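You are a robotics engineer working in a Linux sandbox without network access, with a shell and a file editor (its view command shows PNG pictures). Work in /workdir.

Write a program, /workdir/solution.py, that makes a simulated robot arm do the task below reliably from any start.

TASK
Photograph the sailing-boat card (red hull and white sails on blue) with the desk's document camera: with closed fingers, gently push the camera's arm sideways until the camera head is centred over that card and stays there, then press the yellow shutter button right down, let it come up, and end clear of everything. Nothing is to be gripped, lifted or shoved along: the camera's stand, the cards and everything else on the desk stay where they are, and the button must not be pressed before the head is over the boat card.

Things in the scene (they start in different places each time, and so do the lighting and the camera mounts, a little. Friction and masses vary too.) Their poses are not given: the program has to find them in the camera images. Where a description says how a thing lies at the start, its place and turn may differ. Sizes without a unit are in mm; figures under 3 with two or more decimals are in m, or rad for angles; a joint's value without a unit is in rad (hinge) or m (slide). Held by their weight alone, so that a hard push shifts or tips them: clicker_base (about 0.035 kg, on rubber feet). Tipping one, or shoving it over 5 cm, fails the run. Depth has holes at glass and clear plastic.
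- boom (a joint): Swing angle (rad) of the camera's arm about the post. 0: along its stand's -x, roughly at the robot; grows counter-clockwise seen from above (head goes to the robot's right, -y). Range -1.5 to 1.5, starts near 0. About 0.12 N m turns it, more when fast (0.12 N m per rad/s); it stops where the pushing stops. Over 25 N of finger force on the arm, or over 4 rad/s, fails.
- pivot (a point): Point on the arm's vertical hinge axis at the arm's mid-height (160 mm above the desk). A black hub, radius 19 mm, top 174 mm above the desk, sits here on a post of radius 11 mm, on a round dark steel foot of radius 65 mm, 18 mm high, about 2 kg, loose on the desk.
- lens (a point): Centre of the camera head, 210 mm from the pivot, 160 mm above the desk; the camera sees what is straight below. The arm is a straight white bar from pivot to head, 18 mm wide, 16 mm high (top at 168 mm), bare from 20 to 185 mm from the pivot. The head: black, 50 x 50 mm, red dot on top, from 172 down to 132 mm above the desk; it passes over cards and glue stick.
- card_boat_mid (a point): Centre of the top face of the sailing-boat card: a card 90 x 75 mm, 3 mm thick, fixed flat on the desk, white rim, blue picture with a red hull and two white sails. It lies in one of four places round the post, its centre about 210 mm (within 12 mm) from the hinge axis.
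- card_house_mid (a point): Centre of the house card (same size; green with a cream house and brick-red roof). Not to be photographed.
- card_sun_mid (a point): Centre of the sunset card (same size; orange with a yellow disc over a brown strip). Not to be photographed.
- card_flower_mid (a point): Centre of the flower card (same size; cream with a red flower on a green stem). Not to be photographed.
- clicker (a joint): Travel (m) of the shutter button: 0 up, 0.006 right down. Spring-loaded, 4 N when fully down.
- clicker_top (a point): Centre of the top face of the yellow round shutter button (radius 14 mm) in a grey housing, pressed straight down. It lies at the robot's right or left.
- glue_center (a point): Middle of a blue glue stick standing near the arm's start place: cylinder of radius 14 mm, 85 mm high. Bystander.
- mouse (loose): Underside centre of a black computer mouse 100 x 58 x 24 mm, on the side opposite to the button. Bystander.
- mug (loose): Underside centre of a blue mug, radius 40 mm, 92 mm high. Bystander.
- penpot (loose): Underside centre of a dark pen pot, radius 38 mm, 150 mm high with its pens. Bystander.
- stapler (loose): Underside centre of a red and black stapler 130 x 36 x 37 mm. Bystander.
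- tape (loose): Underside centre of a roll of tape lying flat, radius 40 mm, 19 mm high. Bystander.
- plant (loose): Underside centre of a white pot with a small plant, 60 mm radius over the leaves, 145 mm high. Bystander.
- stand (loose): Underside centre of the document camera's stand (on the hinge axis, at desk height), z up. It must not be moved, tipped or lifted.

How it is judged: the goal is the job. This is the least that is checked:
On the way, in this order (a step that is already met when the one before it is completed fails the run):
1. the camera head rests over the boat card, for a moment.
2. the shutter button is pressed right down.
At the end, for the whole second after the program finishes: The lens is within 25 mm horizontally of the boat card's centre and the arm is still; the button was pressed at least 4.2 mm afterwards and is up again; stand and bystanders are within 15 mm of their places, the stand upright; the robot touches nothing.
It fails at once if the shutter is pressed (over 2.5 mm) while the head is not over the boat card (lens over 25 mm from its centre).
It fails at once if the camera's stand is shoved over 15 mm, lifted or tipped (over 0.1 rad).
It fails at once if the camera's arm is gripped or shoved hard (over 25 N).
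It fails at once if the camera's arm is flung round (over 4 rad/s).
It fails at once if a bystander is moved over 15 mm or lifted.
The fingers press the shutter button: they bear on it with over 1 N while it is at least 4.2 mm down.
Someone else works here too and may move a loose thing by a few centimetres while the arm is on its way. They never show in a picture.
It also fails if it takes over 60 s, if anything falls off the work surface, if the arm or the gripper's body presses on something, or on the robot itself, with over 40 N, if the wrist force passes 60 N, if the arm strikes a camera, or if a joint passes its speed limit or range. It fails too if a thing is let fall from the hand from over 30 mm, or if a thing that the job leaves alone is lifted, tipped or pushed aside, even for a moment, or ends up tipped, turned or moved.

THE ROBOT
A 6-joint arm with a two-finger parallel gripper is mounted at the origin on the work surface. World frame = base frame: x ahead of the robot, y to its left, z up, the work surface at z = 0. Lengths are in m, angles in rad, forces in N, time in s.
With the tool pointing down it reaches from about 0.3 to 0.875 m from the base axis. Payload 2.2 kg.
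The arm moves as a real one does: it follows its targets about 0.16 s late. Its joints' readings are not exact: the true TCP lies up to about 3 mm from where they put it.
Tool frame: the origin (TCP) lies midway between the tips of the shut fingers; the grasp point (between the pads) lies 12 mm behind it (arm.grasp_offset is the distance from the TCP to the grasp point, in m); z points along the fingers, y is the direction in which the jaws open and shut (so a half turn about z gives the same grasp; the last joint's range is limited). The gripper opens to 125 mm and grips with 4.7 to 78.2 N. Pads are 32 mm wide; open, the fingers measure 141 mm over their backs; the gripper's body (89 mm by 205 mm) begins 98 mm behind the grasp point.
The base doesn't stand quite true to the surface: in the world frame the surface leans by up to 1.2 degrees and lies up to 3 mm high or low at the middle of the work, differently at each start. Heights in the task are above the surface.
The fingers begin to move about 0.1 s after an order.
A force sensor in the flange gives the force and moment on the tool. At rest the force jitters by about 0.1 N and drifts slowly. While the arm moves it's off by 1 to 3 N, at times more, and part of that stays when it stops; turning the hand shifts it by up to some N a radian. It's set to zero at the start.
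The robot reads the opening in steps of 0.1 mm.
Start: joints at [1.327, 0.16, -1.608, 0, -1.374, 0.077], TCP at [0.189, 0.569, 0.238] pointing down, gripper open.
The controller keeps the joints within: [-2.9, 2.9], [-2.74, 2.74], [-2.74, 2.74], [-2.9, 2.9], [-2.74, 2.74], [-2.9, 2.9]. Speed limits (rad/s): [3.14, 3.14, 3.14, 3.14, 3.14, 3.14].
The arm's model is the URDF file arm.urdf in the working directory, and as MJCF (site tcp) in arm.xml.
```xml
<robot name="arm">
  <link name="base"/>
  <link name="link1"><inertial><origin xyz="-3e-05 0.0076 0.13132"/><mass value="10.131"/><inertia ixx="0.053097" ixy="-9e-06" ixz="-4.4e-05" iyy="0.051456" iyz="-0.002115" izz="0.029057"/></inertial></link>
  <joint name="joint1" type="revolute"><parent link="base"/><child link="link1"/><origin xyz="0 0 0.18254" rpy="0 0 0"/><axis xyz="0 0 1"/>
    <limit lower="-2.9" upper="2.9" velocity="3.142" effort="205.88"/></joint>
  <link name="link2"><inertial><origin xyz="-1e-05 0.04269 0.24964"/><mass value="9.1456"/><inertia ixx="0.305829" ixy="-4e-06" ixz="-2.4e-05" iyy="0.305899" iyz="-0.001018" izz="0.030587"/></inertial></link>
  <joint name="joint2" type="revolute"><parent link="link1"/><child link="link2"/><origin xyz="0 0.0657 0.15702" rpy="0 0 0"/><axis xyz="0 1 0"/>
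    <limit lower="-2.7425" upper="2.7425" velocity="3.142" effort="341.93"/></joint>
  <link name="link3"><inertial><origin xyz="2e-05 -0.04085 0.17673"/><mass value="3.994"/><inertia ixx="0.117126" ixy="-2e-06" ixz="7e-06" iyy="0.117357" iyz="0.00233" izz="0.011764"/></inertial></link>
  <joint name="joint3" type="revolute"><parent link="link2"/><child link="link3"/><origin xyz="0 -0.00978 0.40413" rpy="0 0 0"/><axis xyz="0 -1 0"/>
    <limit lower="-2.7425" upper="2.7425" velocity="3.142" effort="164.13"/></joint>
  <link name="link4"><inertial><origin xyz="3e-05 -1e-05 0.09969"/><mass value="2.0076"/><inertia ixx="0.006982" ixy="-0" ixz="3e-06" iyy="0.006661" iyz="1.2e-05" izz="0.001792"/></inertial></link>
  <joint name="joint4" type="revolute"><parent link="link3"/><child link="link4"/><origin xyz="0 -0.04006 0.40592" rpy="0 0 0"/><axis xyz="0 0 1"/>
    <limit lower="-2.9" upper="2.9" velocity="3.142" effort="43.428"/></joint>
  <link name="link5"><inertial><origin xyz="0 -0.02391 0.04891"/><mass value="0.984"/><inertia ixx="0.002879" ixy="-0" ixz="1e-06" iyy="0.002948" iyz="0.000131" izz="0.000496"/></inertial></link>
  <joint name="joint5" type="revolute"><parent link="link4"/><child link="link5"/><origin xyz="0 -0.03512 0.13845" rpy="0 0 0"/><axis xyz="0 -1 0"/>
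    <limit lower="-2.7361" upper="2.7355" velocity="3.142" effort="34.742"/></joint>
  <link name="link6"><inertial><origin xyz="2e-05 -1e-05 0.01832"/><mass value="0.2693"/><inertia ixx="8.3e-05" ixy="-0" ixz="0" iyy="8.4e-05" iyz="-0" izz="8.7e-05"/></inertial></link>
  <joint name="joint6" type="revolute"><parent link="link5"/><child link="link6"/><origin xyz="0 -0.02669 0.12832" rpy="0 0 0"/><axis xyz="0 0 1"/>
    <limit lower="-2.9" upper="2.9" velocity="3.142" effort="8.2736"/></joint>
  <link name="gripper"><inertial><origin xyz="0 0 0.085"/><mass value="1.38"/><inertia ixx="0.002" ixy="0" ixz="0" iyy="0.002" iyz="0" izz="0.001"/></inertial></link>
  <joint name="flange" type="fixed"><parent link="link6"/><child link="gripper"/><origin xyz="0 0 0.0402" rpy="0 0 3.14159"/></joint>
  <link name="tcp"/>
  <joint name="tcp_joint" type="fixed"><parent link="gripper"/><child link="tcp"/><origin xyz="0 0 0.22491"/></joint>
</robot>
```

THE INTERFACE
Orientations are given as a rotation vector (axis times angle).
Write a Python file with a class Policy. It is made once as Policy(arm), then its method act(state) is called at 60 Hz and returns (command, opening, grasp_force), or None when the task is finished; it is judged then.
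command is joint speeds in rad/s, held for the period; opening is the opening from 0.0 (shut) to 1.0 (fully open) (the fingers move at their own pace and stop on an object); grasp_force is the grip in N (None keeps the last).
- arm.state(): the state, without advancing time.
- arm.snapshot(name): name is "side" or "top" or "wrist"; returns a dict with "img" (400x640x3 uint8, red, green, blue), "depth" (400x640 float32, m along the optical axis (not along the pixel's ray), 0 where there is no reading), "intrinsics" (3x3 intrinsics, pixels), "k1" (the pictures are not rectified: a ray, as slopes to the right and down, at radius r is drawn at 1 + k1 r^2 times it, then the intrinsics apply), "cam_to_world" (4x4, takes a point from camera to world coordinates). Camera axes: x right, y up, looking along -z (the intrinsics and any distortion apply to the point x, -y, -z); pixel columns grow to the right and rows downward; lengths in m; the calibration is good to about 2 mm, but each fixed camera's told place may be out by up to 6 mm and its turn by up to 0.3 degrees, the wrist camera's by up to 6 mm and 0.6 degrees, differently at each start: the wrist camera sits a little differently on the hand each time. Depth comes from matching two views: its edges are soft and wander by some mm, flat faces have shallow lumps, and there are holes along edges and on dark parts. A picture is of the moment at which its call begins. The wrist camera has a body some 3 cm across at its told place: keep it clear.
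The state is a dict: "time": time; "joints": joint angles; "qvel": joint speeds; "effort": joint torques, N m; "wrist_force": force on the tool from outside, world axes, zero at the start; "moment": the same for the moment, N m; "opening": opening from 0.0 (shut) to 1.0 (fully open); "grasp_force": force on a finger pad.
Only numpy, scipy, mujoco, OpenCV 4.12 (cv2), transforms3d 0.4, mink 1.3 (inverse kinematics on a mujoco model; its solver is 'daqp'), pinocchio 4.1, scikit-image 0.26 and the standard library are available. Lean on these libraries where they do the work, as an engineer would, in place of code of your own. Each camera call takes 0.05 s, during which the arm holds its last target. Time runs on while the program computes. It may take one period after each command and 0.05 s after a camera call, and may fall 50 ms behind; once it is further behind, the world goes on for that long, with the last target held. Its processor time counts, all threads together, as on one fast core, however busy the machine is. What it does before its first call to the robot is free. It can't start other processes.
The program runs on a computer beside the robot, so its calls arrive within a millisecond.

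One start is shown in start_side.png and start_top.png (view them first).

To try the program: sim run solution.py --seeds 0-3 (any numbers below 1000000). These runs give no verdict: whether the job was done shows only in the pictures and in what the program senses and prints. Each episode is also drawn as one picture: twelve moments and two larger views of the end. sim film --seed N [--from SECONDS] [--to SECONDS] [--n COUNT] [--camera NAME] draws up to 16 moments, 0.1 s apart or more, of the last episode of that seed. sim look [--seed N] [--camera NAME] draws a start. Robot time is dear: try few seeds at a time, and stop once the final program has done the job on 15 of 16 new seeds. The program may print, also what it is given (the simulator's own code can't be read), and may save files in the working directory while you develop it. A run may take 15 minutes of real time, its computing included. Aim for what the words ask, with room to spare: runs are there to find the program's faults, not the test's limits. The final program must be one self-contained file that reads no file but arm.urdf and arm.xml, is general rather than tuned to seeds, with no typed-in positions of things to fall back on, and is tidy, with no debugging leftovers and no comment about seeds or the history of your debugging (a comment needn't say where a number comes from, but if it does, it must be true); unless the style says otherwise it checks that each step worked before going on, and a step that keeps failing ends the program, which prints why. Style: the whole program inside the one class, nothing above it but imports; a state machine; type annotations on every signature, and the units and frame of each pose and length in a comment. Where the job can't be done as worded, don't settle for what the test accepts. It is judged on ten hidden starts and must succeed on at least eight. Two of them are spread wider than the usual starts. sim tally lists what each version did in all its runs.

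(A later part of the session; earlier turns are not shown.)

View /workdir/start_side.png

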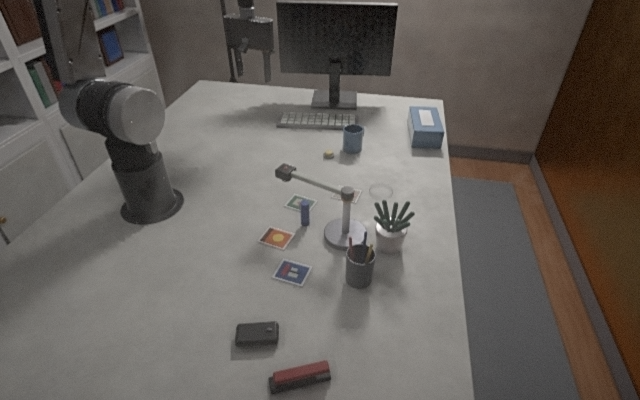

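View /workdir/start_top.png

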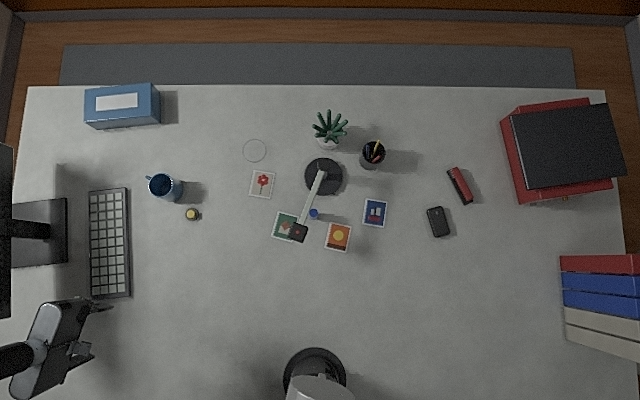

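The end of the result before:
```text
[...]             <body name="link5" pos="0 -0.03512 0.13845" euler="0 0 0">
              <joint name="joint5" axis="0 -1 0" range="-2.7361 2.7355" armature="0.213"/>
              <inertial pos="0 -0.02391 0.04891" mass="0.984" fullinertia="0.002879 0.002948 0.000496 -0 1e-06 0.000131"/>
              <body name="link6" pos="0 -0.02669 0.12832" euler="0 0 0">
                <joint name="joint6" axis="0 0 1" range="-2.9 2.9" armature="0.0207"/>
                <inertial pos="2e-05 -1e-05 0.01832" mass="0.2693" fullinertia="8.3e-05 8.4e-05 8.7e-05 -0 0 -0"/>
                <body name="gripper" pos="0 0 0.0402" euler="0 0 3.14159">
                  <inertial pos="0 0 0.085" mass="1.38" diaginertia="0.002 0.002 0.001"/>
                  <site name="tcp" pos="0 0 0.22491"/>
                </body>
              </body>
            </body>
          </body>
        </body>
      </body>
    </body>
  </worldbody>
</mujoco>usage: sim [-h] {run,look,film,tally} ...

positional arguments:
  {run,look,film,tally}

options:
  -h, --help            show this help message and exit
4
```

```bash
cd /workdir; sim run --help; sim look --help; sim film --help; ls pics; python -V
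mkdir -p dev; cat > dev/grab.py <<'E'
import numpy as np, pickle, time, os
class Policy:
    def __init__(s, arm):
        s.arm=arm
    def act(s, st):
        d={n:s.arm.snapshot(n) for n in ("top","side","wrist")}
        d['top2']=s.arm.snapshot('top')
        d['st']=st
        k=len([f for f in os.listdir('/workdir/dev') if f.startswith('g_')])
        pickle.dump(d,open('/workdir/dev/g_%d_%d.pkl'%(k,os.getpid()),'wb'))
        print(st, [a for a in dir(s.arm) if a[0]!='_'])
        for n in ("top","side","wrist"): print(n,d[n]['intrinsics'],d[n]['k1'],d[n]['cam_to_world'])
        return None
E
sim run dev/grab.py --seeds 0-1; ls dev pics
```

```text
usage: sim run [-h] [--seeds SEEDS] [--film] program

positional arguments:
  program

options:
  -h, --help     show this help message and exit
  --seeds SEEDS
  --film
usage: sim look [-h] [--seed SEED] [--camera CAMERA]

options:
  -h, --help       show this help message and exit
  --seed SEED
  --camera CAMERA
usage: sim film [-h] [--seed SEED] [--from START] [--to STOP] [--n N]
                [--camera CAMERA]

options:
  -h, --help       show this help message and exit
  --seed SEED
  --from START
  --to STOP
  --n N
  --camera CAMERA
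Python 3.13.15
seed 0: ran (1.5 s)
  peaks (forces smoothed over 0.04 s; joint_speed as a share of its limit): {'wrist_N': 0.16, 'joint_speed': 0.0}
  printed:
    {'time': 0.0, 'joints': array([ 1.32674638,  0.16011068, -1.60786354,  0.00252309, -1.37395897,
            0.07666232]), 'qvel': array([ 0.00194008, -0.00092623, -0.00285352, -0.00170621, -0.00195912,
           -0.00028035]), 'effort': array([ 1.24338457e-04, -4.43584608e+01,  3.38738188e+01, -1.92016845e+00,
           -5.84786973e-02,  1.19317140e-02]), 'wrist_force': array([0., 0., 0.]), 'moment': array([-7.57930361e-05, -1.06643223e-03,  6.45095948e-04]), 'grasp_force': 0.0, 'opening': 0.9996241202815098} ['Unreachable', 'grasp_offset', 'snapshot', 'state']
    top [[374.68935545   0.         319.78571229]
     [  0.         374.68935545 194.37455979]
     [  0.           0.           1.        ]] -0.046260198967808086 [[-0.007303    0.98432984 -0.1761858   0.39231888]
     [-0.99992988 -0.00883099 -0.00789011 -0.03097139]
     [-0.00932237  0.17611582  0.98432531  1.24221198]
     [ 0.          0.          0.          1.        ]]
    side [[395.73949989   0.         324.56972684]
     [  0.         395.73949989 199.85479416]
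     [  0.           0.           1.        ]] -0.0029151015167117895 [[ 0.98131995 -0.12187058  0.14885803  0.76374024]
     [ 0.19216059  0.58374766 -0.78886816 -0.91635196]
     [ 0.00924429  0.80273671  0.59626195  0.79645231]
     [ 0.          0.          0.          1.        ]]
    wrist [[374.37117747   0.         324.57953033]
     [  0.         374.37117747 205.0760384 ]
     [  0.           0.           1.        ]] -0.047175668481988085 [[ 0.94867887  0.30838153  0.07006588  0.19196639]
     [-0.31622425  0.92733535  0.20012839  0.63876695]
     [-0.00325867 -0.2120141   0.97726117  0.44280323]
     [ 0.          0.          0.          1.        ]]
seed 1: ran (1.5 s)
  peaks (forces smoothed over 0.04 s; joint_speed as a share of its limit): {'wrist_N': 0.13, 'joint_speed': 0.0}
  printed:
    {'time': 0.0, 'joints': array([ 1.32693644,  0.16013742, -1.61812711,  0.00250741, -1.37344839,
            0.07670959]), 'qvel': array([-0.00033694,  0.00094113, -0.00347853,  0.00059344,  0.00248817,
            0.00227625]), 'effort': array([-6.55450828e-01, -4.37152530e+01,  3.02746397e+01, -1.91650778e+00,
           -1.00437571e-01,  2.98127988e-02]), 'wrist_force': array([0., 0., 0.]), 'moment': array([0.01236056, 0.0082399 , 0.00465759]), 'grasp_force': 0.0, 'opening': 0.9996241202815098} ['Unreachable', 'grasp_offset', 'snapshot', 'state']
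    top [[374.68935545   0.         319.78571229]
     [  0.         374.68935545 194.37455979]
     [  0.           0.           1.        ]] -0.046260198967808086 [[-1.99087949e-02  9.85498323e-01 -1.68513187e-01  3.95297124e-01]
     [-9.99797310e-01 -2.01290026e-02  4.01519112e-04 -5.18604009e-03]
     [-2.99630597e-03  1.68487025e-01  9.85699317e-01  1.26389568e+00]
     [ 0.00000000e+00  0.00000000e+00  0.00000000e+00  1.00000000e+00]]
    side [[395.73949989   0.         324.56972684]
     [  0.         395.73949989 199.85479416]
     [  0.           0.           1.        ]] -0.0029151015167117895 [[ 0.98455133 -0.07425182  0.15857286  0.77657054]
     [ 0.17061473  0.61040948 -0.77349265 -0.89220415]
     [-0.03936114  0.78859808  0.61364792  0.81609523]
     [ 0.          0.          0.          1.        ]]
    wrist [[374.37117747   0.         324.57953033]
     [  0.         374.37117747 205.0760384 ]
     [  0.           0.           1.        ]] -0.047175668481988085 [[ 0.94872888  0.30770055  0.07234562  0.19112787]
     [-0.31608106  0.92533095  0.20941679  0.63591848]
     [-0.00250598 -0.22154683  0.97514651  0.43665107]
     [ 0.          0.          0.          1.        ]]
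2 run
dev:
g_0_930.pkl
g_1_928.pkl
grab.py

pics:
```

```bash
cd /workdir; for s in 1 2 3 4 5 6 7 8 9; do sim look --seed $s --camera top; done; ls pics . ; sim tally
```

```text
picture: /workdir/pics/look_1.png
picture: /workdir/pics/look_2.png
picture: /workdir/pics/look_3.png
picture: /workdir/pics/look_4.png
picture: /workdir/pics/look_5.png
picture: /workdir/pics/look_6.png
picture: /workdir/pics/look_7.png
picture: /workdir/pics/look_8.png
picture: /workdir/pics/look_9.png
.:
arm.urdf
arm.xml
dev
pics
start_side.png
start_top.png

pics:
look_1.png
look_2.png
look_3.png
look_4.png
look_5.png
look_6.png
look_7.png
look_8.png
look_9.png
version 1, dev/grab.py: 2 runs, on seeds 0-1; peak wrist force 0 N, highest fall 0 mm, largest shift of a thing to be left alone 0 mm
The program as it stands hasn't run.
```

```bash
cd /workdir; python -c "
import cv2,numpy as np
ims=[cv2.imread(f'pics/look_{i}.png') for i in range(1,10)]
print(ims[0].shape)
ims=[cv2.resize(i,(640,400)) for i in ims]
cv2.imwrite('dev/m.png',np.vstack([np.hstack(ims[i:i+3]) for i in (0,3,6)]))
"
```

View /workdir/dev/m.png

```text
(400, 640, 3)
```

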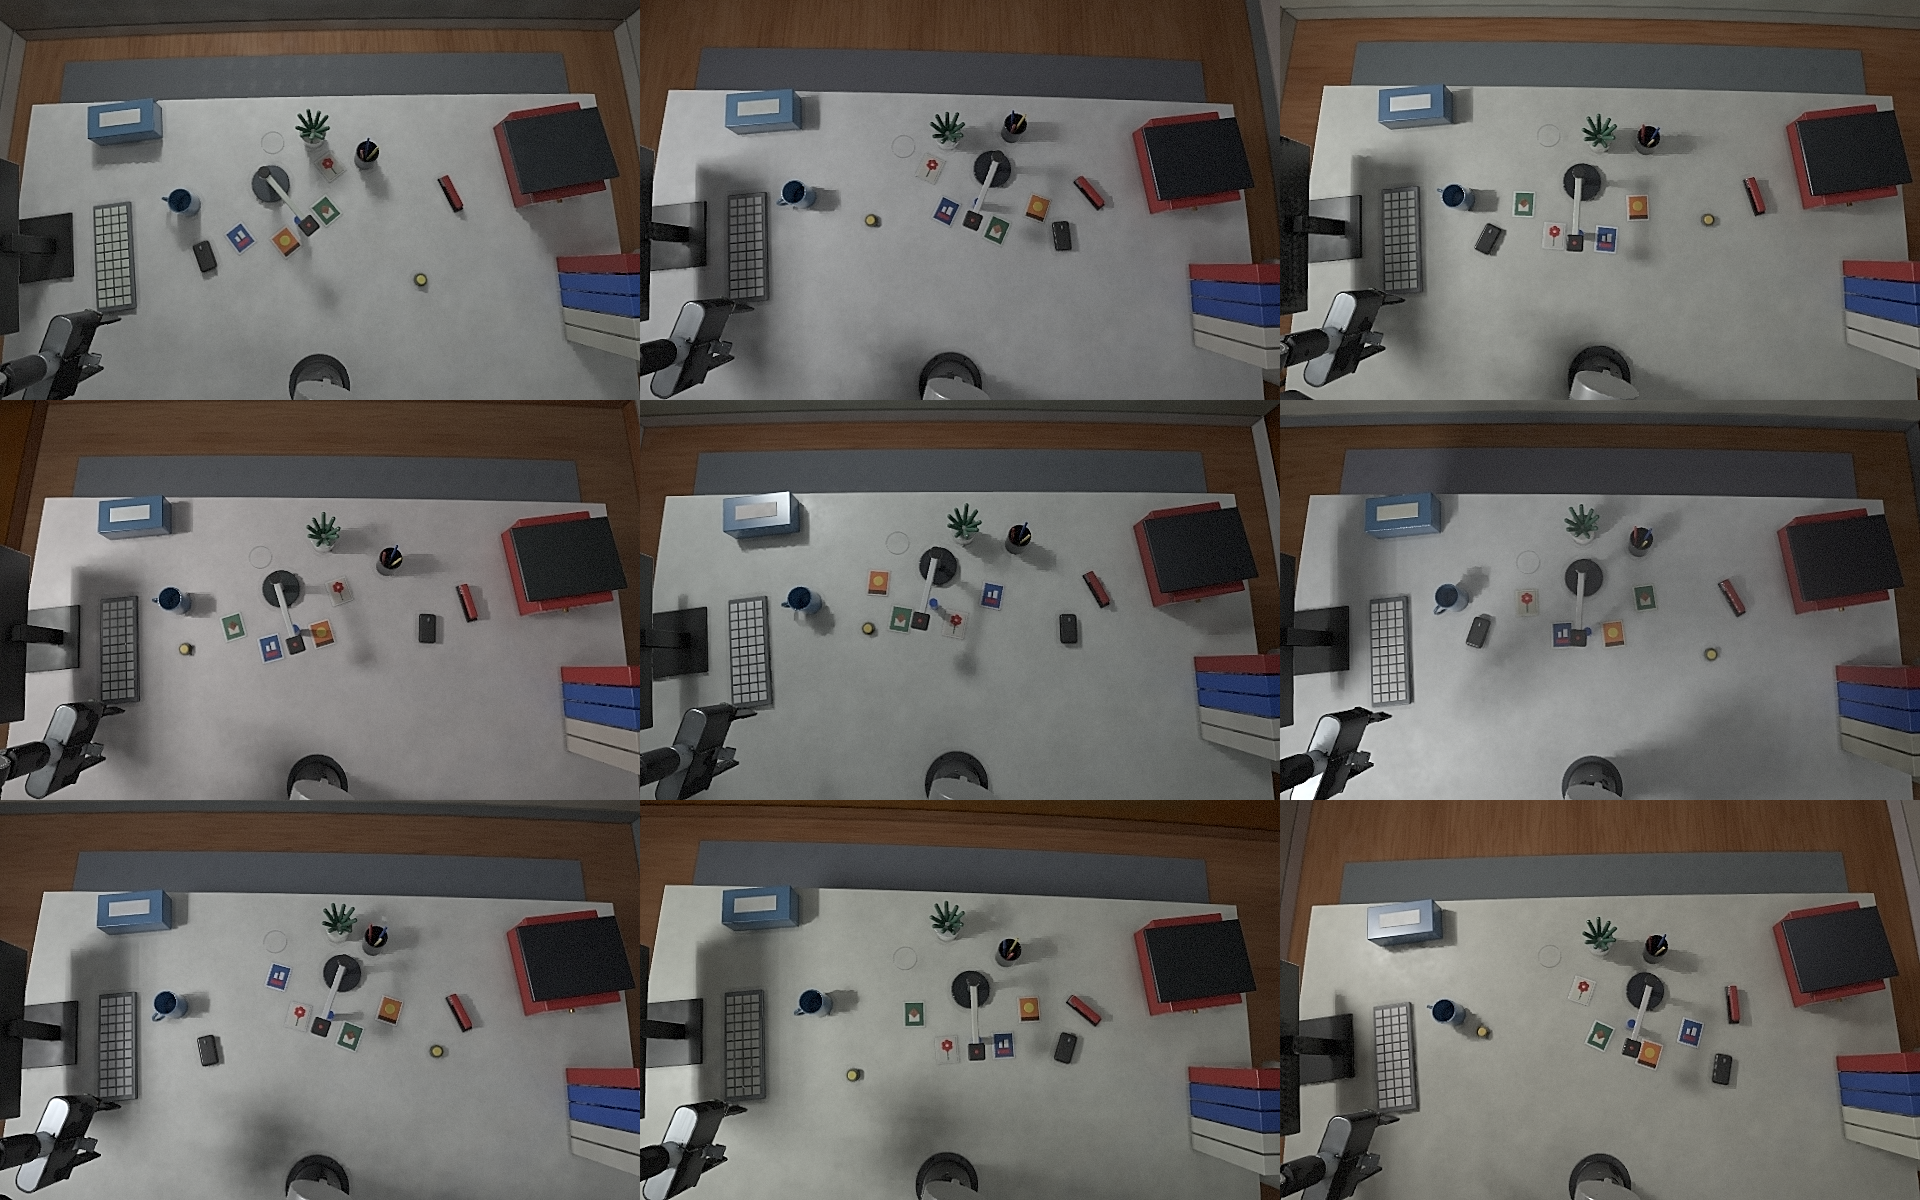

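```bash
cd /workdir; cat > dev/u.py <<'E'
import numpy as np, cv2, pickle, glob
def rays(s):
    K=s['intrinsics'];v,u=np.mgrid[:400,:640]
    x=(u-K[0,2])/K[0,0];y=(v-K[1,2])/K[1,1]
    a,b=x.copy(),y.copy()
    for _ in range(6):
        f=1+s['k1']*(a*a+b*b);a,b=x/f,y/f
    return np.stack([a,-b,-np.ones_like(a)],-1)
def cloud(s):
    T=s['cam_to_world'];return (rays(s)*s['depth'][...,None])@T[:3,:3].T+T[:3,3]
def hm(s,lo=-.02,hi=.2):
    z=cloud(s)[...,2];im=cv2.applyColorMap(np.clip((z-lo)/(hi-lo)*255,0,255).astype('u1'),cv2.COLORMAP_TURBO);im[s['depth']==0]=0;return im
E
cd dev; python -c "
from u import *
d=pickle.load(open(sorted(glob.glob('g_*'))[0],'rb'))
rows=[]
for n,(r,c) in (('top',(90,170)),('side',(130,210))):
    s=d[n];f=lambda i:cv2.resize(i[r:r+180,c:c+240],None,fx=4,fy=4,interpolation=cv2.INTER_NEAREST)
    rows.append(np.hstack([f(s['img'][...,::-1]),f(hm(s))]))
cv2.imwrite('m.png',np.vstack(rows))
cv2.imwrite('m2.png',np.hstack([d['wrist']['img'][...,::-1],hm(d['wrist'],hi=.35)]))
"
```

View /workdir/dev/m.png

View /workdir/dev/m2.png

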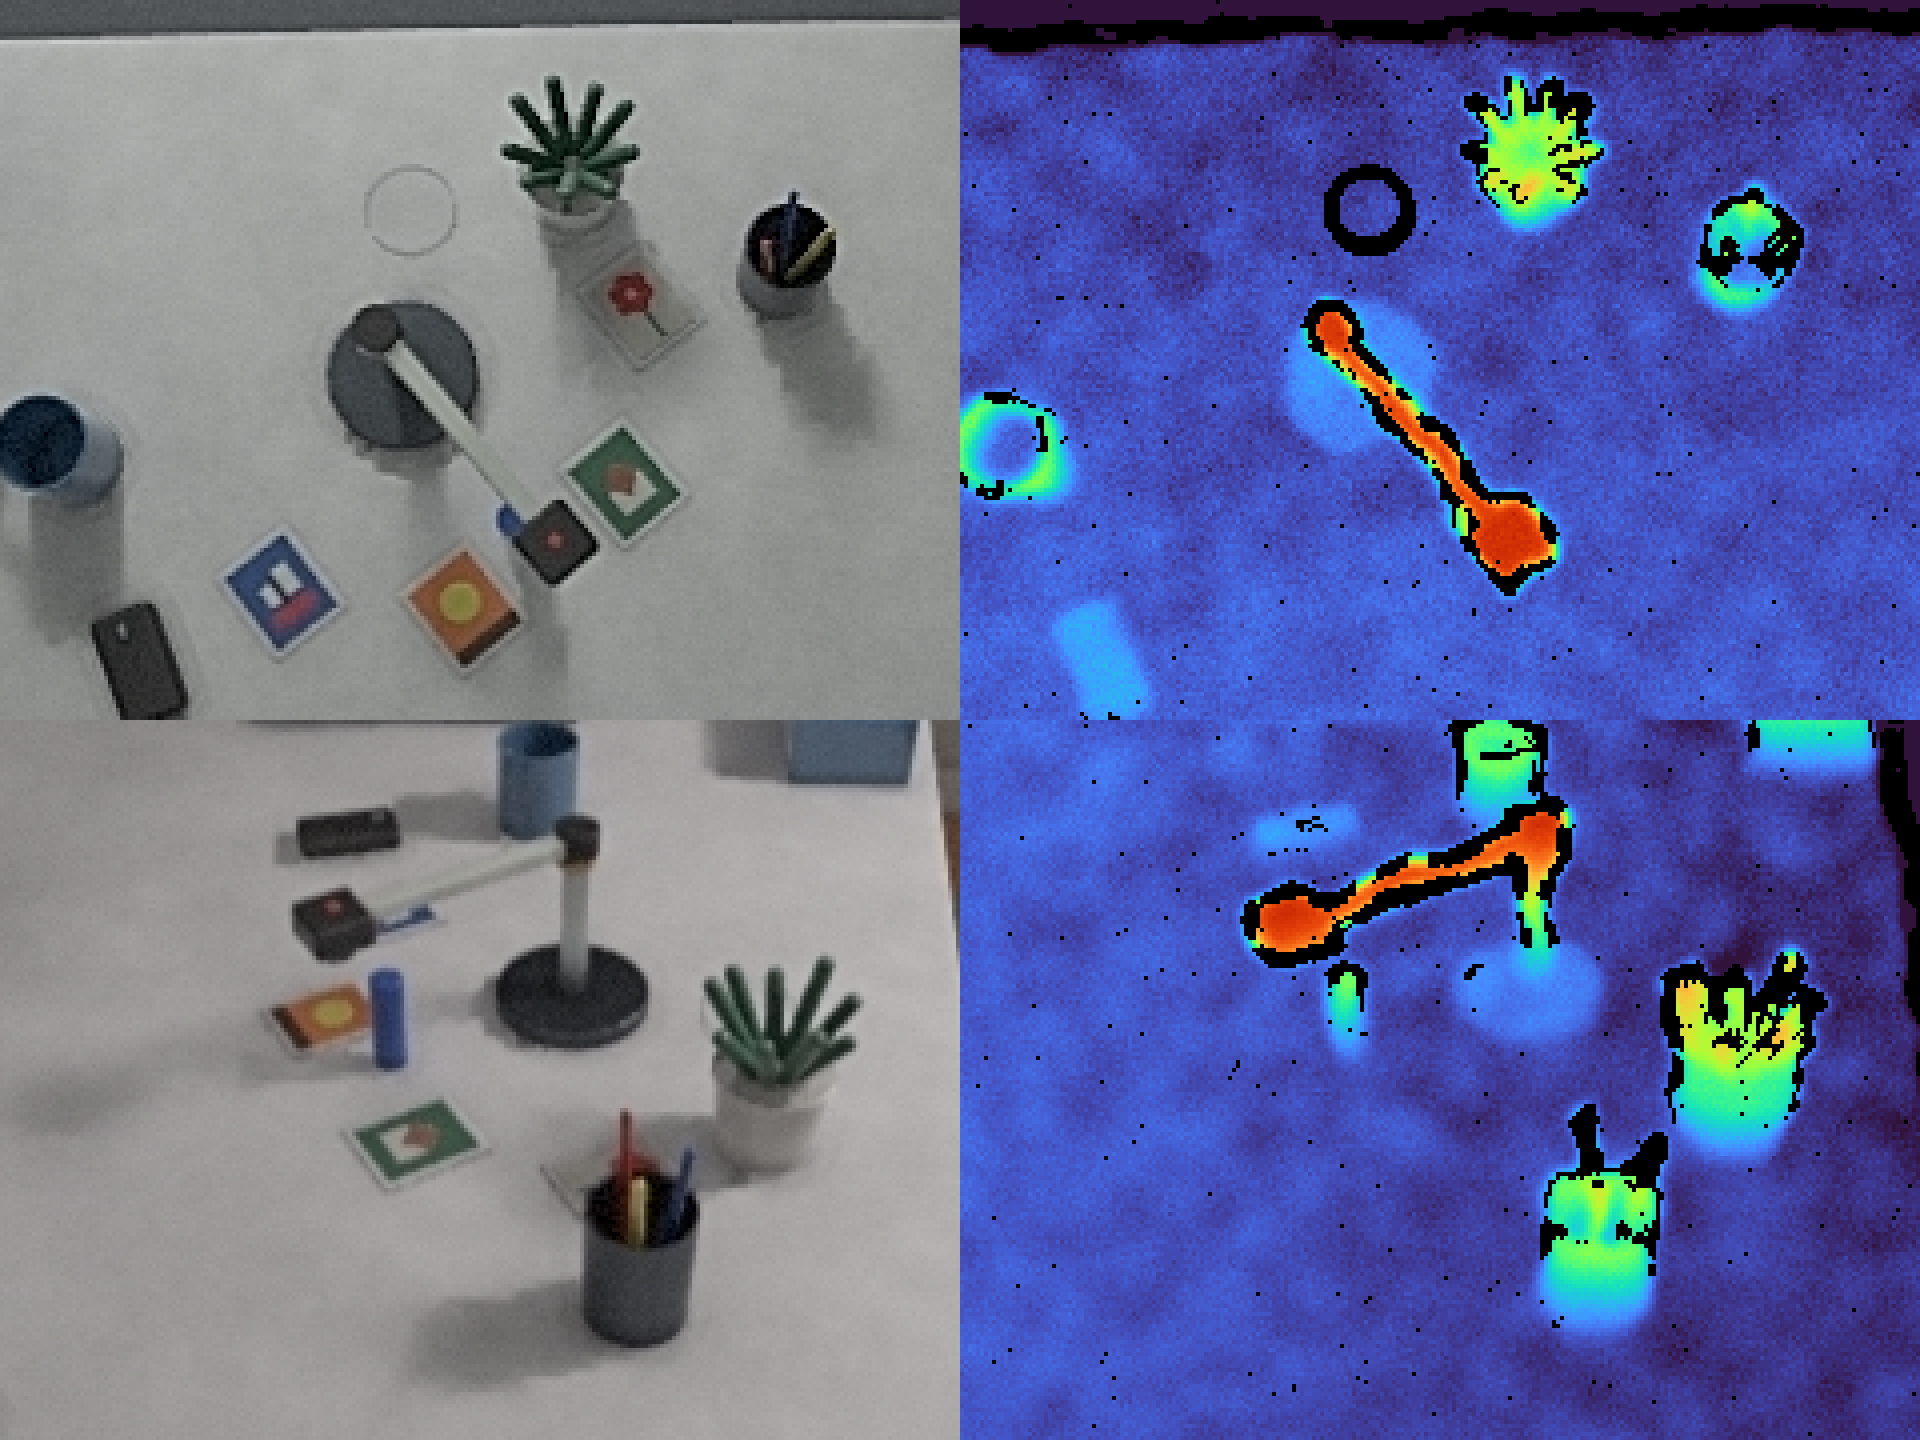

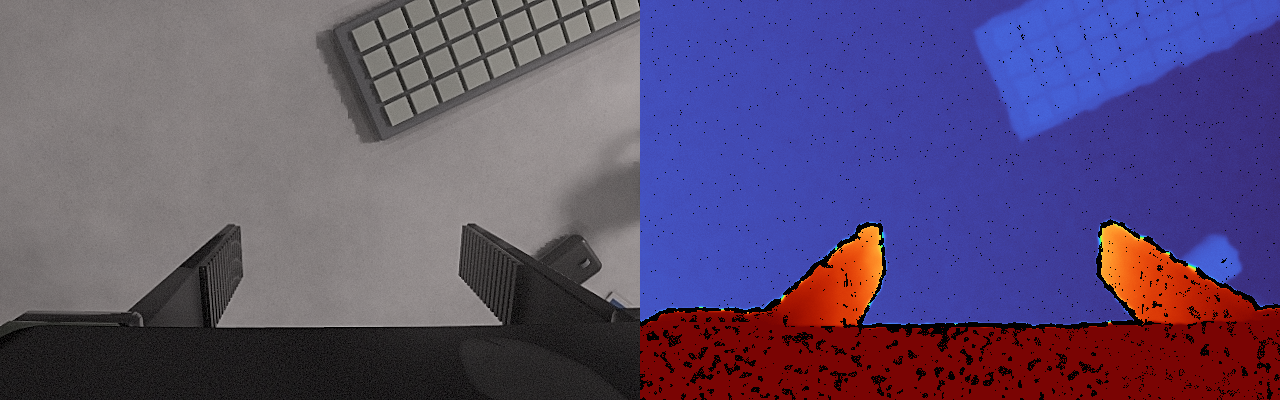

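```bash
cd /workdir; cat > dev/tour.py <<'E'
import numpy as np, pickle, time, os, mujoco, mink, cv2, sys
from scipy.spatial.transform import Rotation as R
class Policy:
    def __init__(s, arm):
        s.arm=arm
        s.m=mujoco.MjModel.from_xml_path('arm.xml'); s.c=mink.Configuration(s.m); s.fk=mink.Configuration(s.m)
        s.t=mink.FrameTask('tcp','site',1.,1.,lm_damping=0)
        s.g=None; s.log=[]; s.shots={}
    def go(s,p,yaw,T):
        X=s.c.get_transform_frame_to_world('tcp','site');p0=X.translation().copy();M=X.rotation().as_matrix();y0=np.arctan2(M[1,0],M[0,0])
        y0=yaw+(y0-yaw+np.pi)%(2*np.pi)-np.pi
        n=int(T*60)
        for i in range(n+30):
            u=min(1,(i+1)/n);u=u**3*(10-15*u+6*u*u)
            y=y0+(yaw-y0)*u
            s.t.set_target(mink.SE3.from_rotation_and_translation(mink.SO3.from_matrix(R.from_euler('xz',[np.pi,y]).as_matrix()),p0+(np.array(p)-p0)*u))
            v=mink.solve_ik(s.c,[s.t],1/60,'daqp',1e-6);s.c.integrate_inplace(v,1/60)
            yield v
    def shot(s,n,cam='wrist'):
        d=s.arm.snapshot(cam);d['q']=s.arm.state()['joints'];s.fk.update(d['q']);d['tcp']=s.fk.get_transform_frame_to_world('tcp','site').as_matrix();s.shots[n]=d
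    def run(s,st):
        s.c.update(st['joints']);M=s.c.get_transform_frame_to_world('tcp','site').as_matrix();print(M)
        s.shot('top','top');s.shot('w0')
        print(np.linalg.inv(M)@s.shots['w0']['cam_to_world'])
        k=np.linalg.inv(M)@s.shots['w0']['cam_to_world'];off=0 if k[0,3]>0 else np.pi
        yield from s.go([.5,0.05,.33],off+.7,2.5);s.shot('a');s.shot('atop','top');s.shot('aside','side')
        yield from s.go([.5,0.0,.25],off+1.3,1.5);s.shot('b')
        yield from s.go([.5,0.38,.25],off+.6,2);s.shot('c')
        d=s.shots['c'];hsv=cv2.cvtColor(d['img'],cv2.COLOR_RGB2HSV);m=(hsv[...,0]>18)&(hsv[...,0]<36)&(hsv[...,1]>120)&(hsv[...,2]>70)&(d['depth']>0)
        if m.sum()>100:
            v,u=np.median(np.argwhere(m),0);z=np.median(d['depth'][m]);K=d['intrinsics'];P=(d['cam_to_world']@[(u-K[0,2])/K[0,0]*z,-(v-K[1,2])/K[1,1]*z,-z,1])[:3];print(P)
            yield from s.go(P+[-.025*np.cos(.6),-.025*np.sin(.6),.04],off+.6,2);s.shot('d');s.shot('dside','side')
            yield from s.go(P+[-.11*np.cos(.6),-.11*np.sin(.6),.02],off+.6,1.5);s.shot('e')
        pickle.dump((s.shots,s.log),open('dev/tour.pkl','wb'))
    def act(s, st):
        if s.g is None: s.g=s.run(st)
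        v=next(s.g,None)
        s.log.append((st,s.c.q.copy()))
        return None if v is None else (v,0.,20.)
E
sim run dev/tour.py --seeds 0; sed -i '/print/d' dev/grab.py; sim run dev/grab.py --seeds 2-9 | grep ran
```

```text
seed 0: ran (13.85 s, 0.05 s of it while the program computed)
  peaks (forces smoothed over 0.04 s; joint_speed as a share of its limit): {'wrist_N': 1.23, 'joint_speed': 0.4}
  printed:
    [[ 3.15708050e-01  9.48853129e-01 -2.48318733e-03  1.88162029e-01]
     [ 9.48856231e-01 -3.15708380e-01  2.68028853e-04  5.69496313e-01]
     [-5.29643033e-04 -2.44080663e-03 -9.99996881e-01  2.38295777e-01]
     [ 0.00000000e+00  0.00000000e+00  0.00000000e+00  1.00000000e+00]]
    [[-5.20369130e-04  9.77374331e-01  2.11516303e-01  6.68140448e-02]
     [ 9.99999521e-01  3.33356578e-04  9.19809566e-04 -1.87773274e-02]
     [ 8.28487908e-04  2.11516680e-01 -9.77374037e-01 -2.04485357e-01]
     [ 0.00000000e+00  0.00000000e+00  0.00000000e+00  1.00000000e+00]]
    [0.50178589 0.21735652 0.00656446]
seed 0 drawn, picture: /workdir/pics/film_3_0.png
1 run
seed 2: ran (1.5 s)
seed 3: ran (1.5 s)
seed 4: ran (1.5 s)
seed 5: ran (1.5 s)
seed 6: ran (1.5 s)
seed 7: ran (1.5 s)
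seed 8: ran (1.5 s)
seed 9: ran (1.5 s)
```

```bash
cd /workdir/dev; ls; python -c "
from u import *
S,L=pickle.load(open('tour.pkl','rb'))
rows=[np.hstack([S[n]['img'][...,::-1],hm(S[n],hi=.3)]) for n in 'abcde']
cv2.imwrite('m.png',np.vstack(rows[:3]))
cv2.imwrite('m2.png',np.vstack(rows[3:]+[np.hstack([S[n]['img'][...,::-1] for n in ('atop','dside')])]))
for st,q in L[::25]: print(round(st['time'],2),np.round(q-st['joints'],4),st['wrist_force'].round(2),round(st['opening'],3))
"
```

View /workdir/dev/m.png

View /workdir/dev/m2.png

```text
g_0_930.pkl
g_1_928.pkl
g_2_2765.pkl
g_3_2768.pkl
g_4_2764.pkl
g_5_2769.pkl
g_6_3471.pkl
g_7_3468.pkl
g_8_3477.pkl
g_9_3472.pkl
grab.py
m.png
m2.png
tour.pkl
tour.py
u.py
0.0 [ 0.0016 -0.0005 -0.0009 -0.0025  0.0007  0.0021] [0. 0. 0.] 1.0
0.52 [-0.0217 -0.0267 -0.0263  0.0015 -0.0022 -0.0055] [-0.45  1.1  -1.02] 0.397
0.93 [-0.0773 -0.0708 -0.0576  0.0022 -0.0158 -0.0297] [-0.59  0.46 -2.27] 0.004
1.35 [-0.1451 -0.048  -0.0251  0.0023 -0.0281 -0.0781] [-0.02  2.07 -2.97] 0.004
1.77 [-0.1381  0.024   0.0369  0.003  -0.016  -0.0818] [ 1.85  1.81 -2.04] 0.004
2.18 [-0.0581  0.0333  0.0366  0.0031 -0.0067 -0.0339] [ 1.9 -1.4 -0.6] 0.004
2.6 [-0.0038  0.004   0.0041  0.003  -0.0009 -0.0025] [ 3.19 -1.77 -0.24] 0.004
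3.02 [-0.0008  0.0004  0.0002  0.0028 -0.0002 -0.0001] [ 2.9  -1.61 -0.11] 0.004
3.58 [-0.0065 -0.0002 -0.0126  0.0028  0.0115 -0.0444] [ 2.78 -1.06  0.32] 0.004
4.0 [-0.0193  0.0024 -0.0285  0.0025  0.0299 -0.135 ] [0.94 0.55 0.16] 0.004
4.42 [-0.0125  0.0038 -0.0168  0.0025  0.0208 -0.0916] [-0.74  0.71  0.01] 0.004
4.83 [-0.0002  0.0001 -0.0014  0.0025  0.0013 -0.0043] [-0.43  0.17 -0.13] 0.004
5.25 [-0.0001  0.0001 -0.0002  0.0025 -0.0001  0.    ] [-0.79 -0.21  0.09] 0.004
5.72 [ 0.0389  0.0015  0.0016  0.0028 -0.0001  0.0686] [ 0.46 -2.33  0.51] 0.004
6.13 [0.0967 0.0271 0.0287 0.0027 0.0011 0.1863] [-0.7  -1.66 -0.  ] 0.004
6.55 [ 0.0846  0.0586  0.0647  0.0025 -0.0032  0.1846] [-0.35 -3.08 -0.92] 0.004
6.97 [ 0.0318  0.0326  0.0433  0.0021 -0.0085  0.0808] [ 3.32 -1.32  0.09] 0.004
7.38 [ 0.0014  0.0002  0.0028  0.0022 -0.0016  0.0033] [ 3.76 -2.27 -0.08] 0.004
7.8 [ 0.0004  0.0002  0.0002  0.0023 -0.0003 -0.    ] [ 4.31 -1.85 -0.6 ] 0.004
8.27 [-0.0117 -0.0109 -0.0318  0.0022  0.0205 -0.0096] [ 3.78 -1.17  0.24] 0.004
8.68 [-0.0288 -0.0169 -0.0714  0.0023  0.0538 -0.0284] [ 3.86 -2.37 -0.61] 0.004
9.1 [-0.0354 -0.0012 -0.0612  0.0024  0.0594 -0.0356] [ 2.7  -2.33 -0.1 ] 0.004
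9.52 [-0.0177  0.0071 -0.0231  0.0026  0.0287 -0.0186] [ 2.86 -1.92 -0.82] 0.004
9.93 [-0.0009  0.0005 -0.0015  0.0026  0.0008 -0.0008] [ 3.28 -1.78  0.38] 0.004
10.35 [-0.0002  0.0001 -0.0003  0.0026 -0.0003 -0.    ] [ 3.81 -2.13  0.41] 0.004
10.87 [-0.0018 -0.017  -0.0221  0.0026  0.0058 -0.0018] [ 3.58 -1.88  0.24] 0.004
11.28 [-0.0044 -0.0314 -0.0434  0.0025  0.0106 -0.004 ] [ 3.68 -1.    0.23] 0.004
11.7 [-0.0023 -0.0152 -0.0202  0.0025  0.0046 -0.0025] [ 3.57 -1.96  0.2 ] 0.004
12.12 [-0.     -0.0005 -0.0009  0.0025 -0.0003 -0.0001] [ 4.44 -1.26 -0.19] 0.004
```

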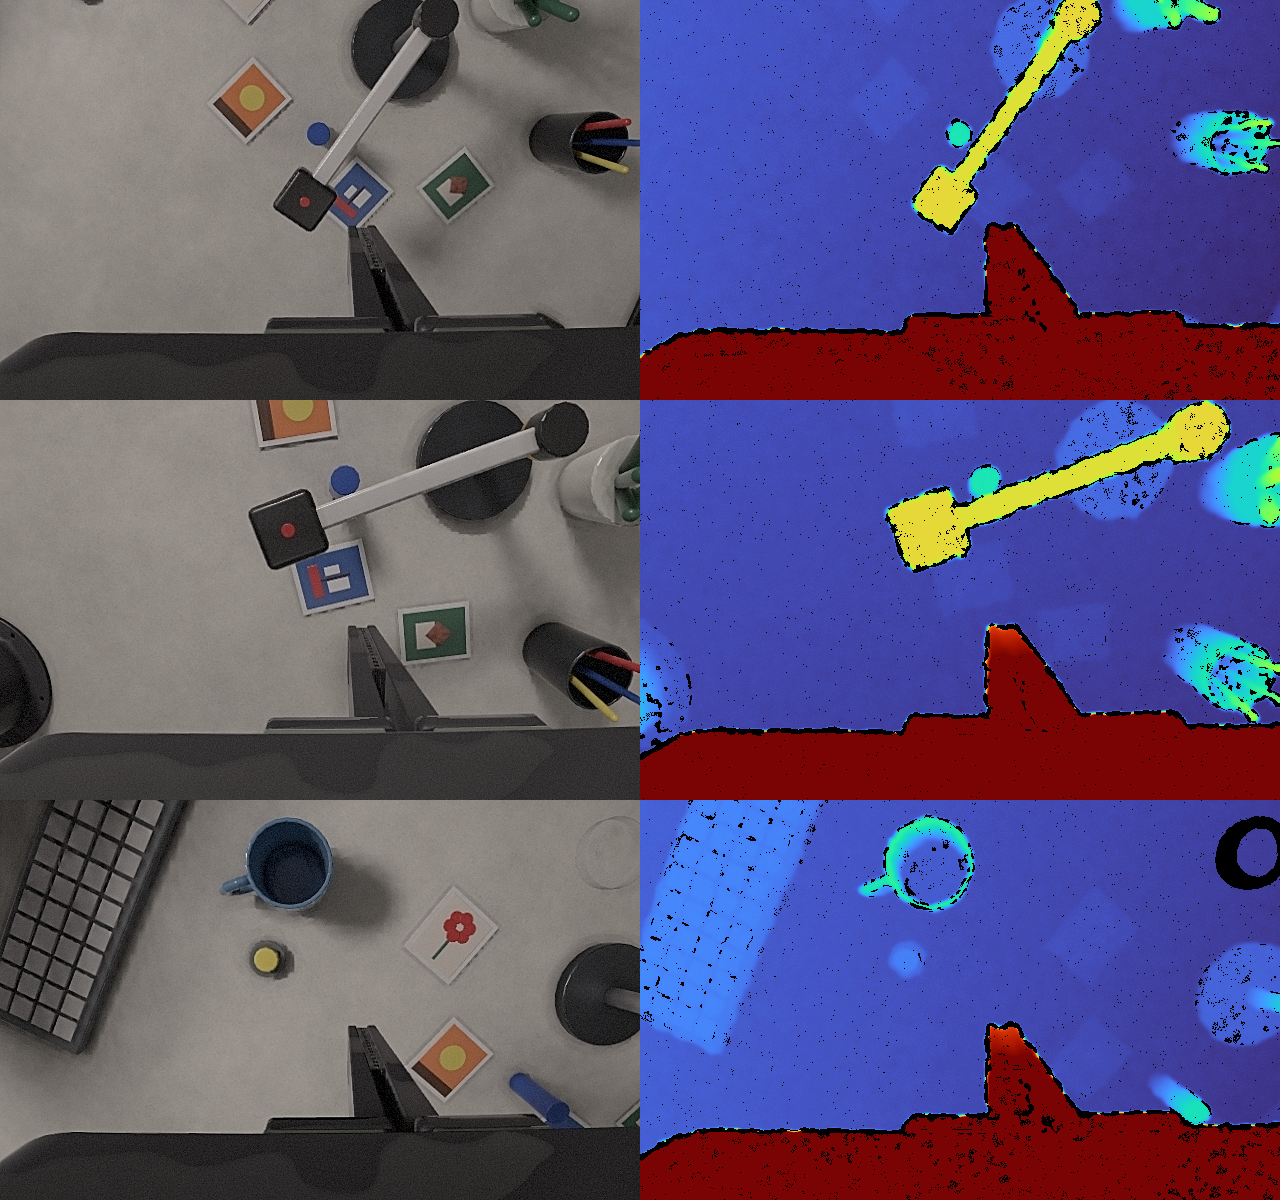

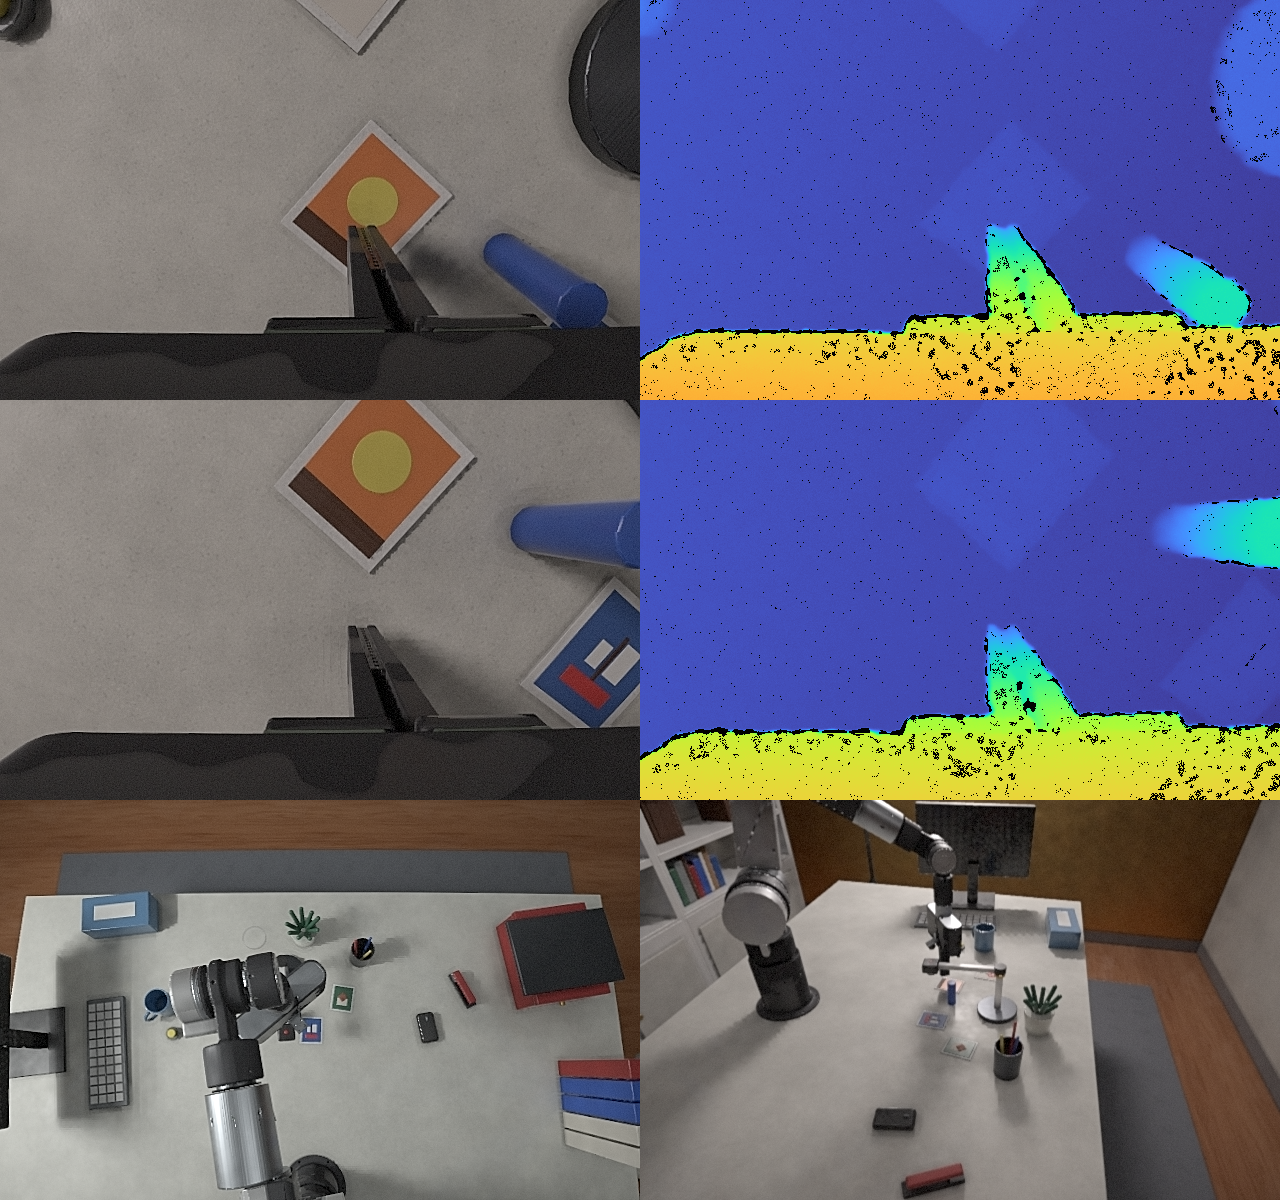

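```bash
cd /workdir/dev; sim tally; cat > a.py <<'E'
from u import *
S,L=pickle.load(open('tour.pkl','rb'))
for n in 'abcde':
    s=S[n];P=cloud(s);Ti=np.linalg.inv(s['tcp']);Q=P@Ti[:3,:3].T+Ti[:3,3]
    print(n,(Ti@s['cam_to_world'])[:3,3])
    if n in 'ab':
      for r in range(222,315,5):
        m=(s['depth'][r]>0)&(s['depth'][r]<.25)
        if m.sum(): q=Q[r][m]*1000;print(r,m.sum(),'x',np.median(q[:,0]).round(1),'y',q[:,1].min().round(1),q[:,1].max().round(1),'z',np.median(q[:,2]).round(1))
def plane(s):
    P=cloud(s);p=P[(s['depth']>0)&(abs(P[...,2])<.03)&(P[...,0]>.2)&(P[...,0]<.9)&(abs(P[...,1])<.7)]
    for t in(.015,.008,.004,.003,.003):
        c=np.linalg.lstsq(np.c_[p[:,:2],np.ones(len(p))],p[:,2],rcond=None)[0];r=p[:,2]-p[:,:2]@c[:2]-c[2];sd=r.std();p=p[abs(r)<t]
    return c,sd,P[...,2]-P[...,:2]@c[:2]-c[2]
for n in ['top','a','b','c','d','e']:
    c,sd,h=plane(S[n]);print(n,c,sd,c@[.55,0,1])
h=plane(S['b'])[2];print('head',np.median(h[115:145,275:305]),'hub',np.median(h[20:40,550:575]))
h=plane(S['c'])[2];np.set_printoptions(linewidth=200);print((h[138:182:2,246:290:2]*1000).clip(-9,99).astype(int))
f=lambda i:cv2.resize(i,(600,600),interpolation=cv2.INTER_CUBIC)
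g=lambda i:(255*(i/255.)**.6).astype('u1')[...,::-1]
cv2.imwrite('m.png',np.hstack([f(g(S['c']['img'][130:190,236:296])),f(g(S['c']['img'][210:290,330:410])),f(g(S['dside']['img'][80:200,240:360]))]))
E
python a.py
```

View /workdir/dev/m.png

```text
version 1, dev/grab.py: 2 runs, on seeds 0-1; peak wrist force 0 N, highest fall 0 mm, largest shift of a thing to be left alone 0 mm
version 2, dev/tour.py: 1 runs, on seeds 0; peak wrist force 1 N, highest fall 0 mm, largest shift of a thing to be left alone 0 mm
version 3, dev/grab.py: 8 runs, on seeds 2-9; peak wrist force 1 N, highest fall 0 mm, largest shift of a thing to be left alone 0 mm
The program as it stands hasn't run.
a [ 0.06683073 -0.0189002  -0.20449618]
227 6 x 11.1 y -4.5 -1.4 z -4.3
232 28 x 10.5 y -5.8 9.0 z -12.0
237 34 x 10.7 y -6.3 14.4 z -22.0
242 39 x 10.8 y -7.0 16.5 z -30.3
247 40 x 11.0 y -7.2 11.2 z -38.6
252 45 x 11.1 y -6.9 16.8 z -45.9
257 47 x 11.8 y -7.2 13.5 z -54.3
262 49 x 12.1 y -7.9 17.9 z -60.9
267 54 x 11.8 y -8.4 17.6 z -65.6
272 55 x 11.9 y -8.6 22.0 z -71.2
277 61 x 11.6 y -8.9 20.3 z -75.2
282 66 x 11.5 y -9.3 13.6 z -79.5
287 64 x 11.9 y -9.5 14.8 z -84.5
292 74 x 11.7 y -9.6 15.7 z -88.1
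297 78 x 11.7 y -10.0 40.9 z -91.7
302 72 x 12.0 y -10.2 23.8 z -96.0
307 84 x 11.8 y -9.9 50.4 z -98.8
312 76 x 11.8 y -9.6 104.5 z -102.1
b [ 0.06680255 -0.01881111 -0.20450219]
227 6 x 8.7 y -3.4 -1.2 z 4.0
232 29 x 10.6 y -5.3 10.3 z -12.7
237 32 x 10.8 y -5.9 13.1 z -22.3
242 35 x 10.9 y -6.1 10.6 z -30.8
247 39 x 11.1 y -6.7 11.6 z -39.2
252 44 x 11.0 y -6.9 12.5 z -45.8
257 49 x 11.5 y -7.3 13.9 z -53.6
262 54 x 11.6 y -7.9 13.8 z -59.8
267 57 x 11.4 y -8.0 18.5 z -64.7
272 57 x 11.5 y -8.2 13.1 z -70.0
277 64 x 11.5 y -9.0 15.4 z -74.9
282 64 x 11.6 y -9.1 18.0 z -79.6
287 70 x 11.5 y -9.1 16.5 z -83.6
292 74 x 11.5 y -9.5 23.9 z -87.7
297 78 x 11.7 y -9.8 21.1 z -91.9
302 77 x 11.8 y -9.6 14.7 z -95.5
307 79 x 12.0 y -9.5 25.2 z -99.3
312 89 x 11.8 y -9.4 113.4 z -102.1
c [ 0.06679969 -0.01873217 -0.20444682]
d [ 0.06684946 -0.01885346 -0.20452883]
e [ 0.06681957 -0.01881568 -0.20448201]
top [-0.00080733  0.0126172   0.00618768] 0.0016453577543480108 0.005743643681776473
a [-0.00556903  0.02069511  0.00399187] 0.0011081491390577544 0.0009288960185281484
b [-0.005952    0.01440406  0.00490439] 0.0010498826854344354 0.0016307879774866189
c [-0.00841813  0.02218369  0.00178809] 0.0010194039458398777 -0.0028418775554818095
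d [-0.0062692   0.02146118  0.00332334] 0.0008562188245871076 -0.00012472040075618392
e [-0.00475105  0.0186227   0.00374329] 0.001148873578118405 0.0011302109819615156
head 0.17240469846810913 hub 0.1741769567894828
[[ 1  1  0  0 -1  0  0  0  0  2  0  1  0  0  0 -1  0  0  1  0  0  0]
 [-1  0  0 -1  0  0  0  1  1  1  5  5  5  4  3  0  0  0  0  1  0  0]
 [ 0  0  0  0 -1 -1  4  6  8 10 11 10 11  8  7  3  1  0  0  0  0  0]
 [-1  0  0  0  1  4  9 12 12 10 12 13 11 12 10  8  4  3  1  0  0  0]
 [-2  0  0  2  5 10 13 12 14 12 14 13 13 12 12 10  9  5  2  1  1  0]
 [ 0  0  2  5 11 12 14 15 16 16 16 16 14 12 12 13 12 10  6  2  2  0]
 [-1 -1  1  9 11 14 17 18 20 19 20 19 21 17 15 13 13 12  9  3  3  0]
 [-1  1  4  9 13 18 20 22 23 21 21 23 22 22 20 16 14 12 11  9  3  2]
 [ 0  2  7 13 16 21 22 22 23 23 21 24 23 22 22 19 99 13 13 11  5  2]
 [ 1  3 10 14 19 23 22 22 23 22 22 21 22 22 23 22 17 13 12  9  4  0]
 [ 1  5 12 14 21 21 21 21 22 21 22 22 23 22 22 23 16 99 12  9  1  0]
 [ 0  7 12 16 20 21 22 23 22 22 23 23 24 20 24 22 18 99 12  7  1  0]
 [ 1  7 13 19 21 22 23 20 23 99 23 23 21 22 23 21 15 11 10 99  0  0]
 [ 0  5 11 16 20 21 23 23 22 22 21 21 23 22 22 20 14 12  9 99  0  1]
 [ 1  3  9 13 15 18 22 22 22 23 22 23 22 22 21 19 12 10  7  3 -1  0]
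 [ 0  0  2  9 11 14 18 21 23 99 24 20 21 21 19 13 12 10  6  3  0  0]
 [ 0  0  0  3  6 10 15 16 20 21 20 21 20 18 15 13 10  9  5  1  0 -1]
 [ 0  0  0  0  0  3  9 13 15 20 19 17 15 12 12 11 10  5  3  0  0 -1]
 [ 0 -1  0  0  0  1  6  9 14 13 14 14 13 12  9  8  5  4  2  1  0  0]
 [ 1  0  0  0 -1  0  2  6  9 11 11 12 10  8  5  1  1  0  0  0  0  0]
 [ 0  0  0  0  0  0  0  1  3  6  6  6  4  3  1  0  0  0  1  1  1 -1]
 [ 0  1  0  0  0  1  0  0  1  1  1  1  0 -1 -2  0 -1  1  0  0  0  0]]
```

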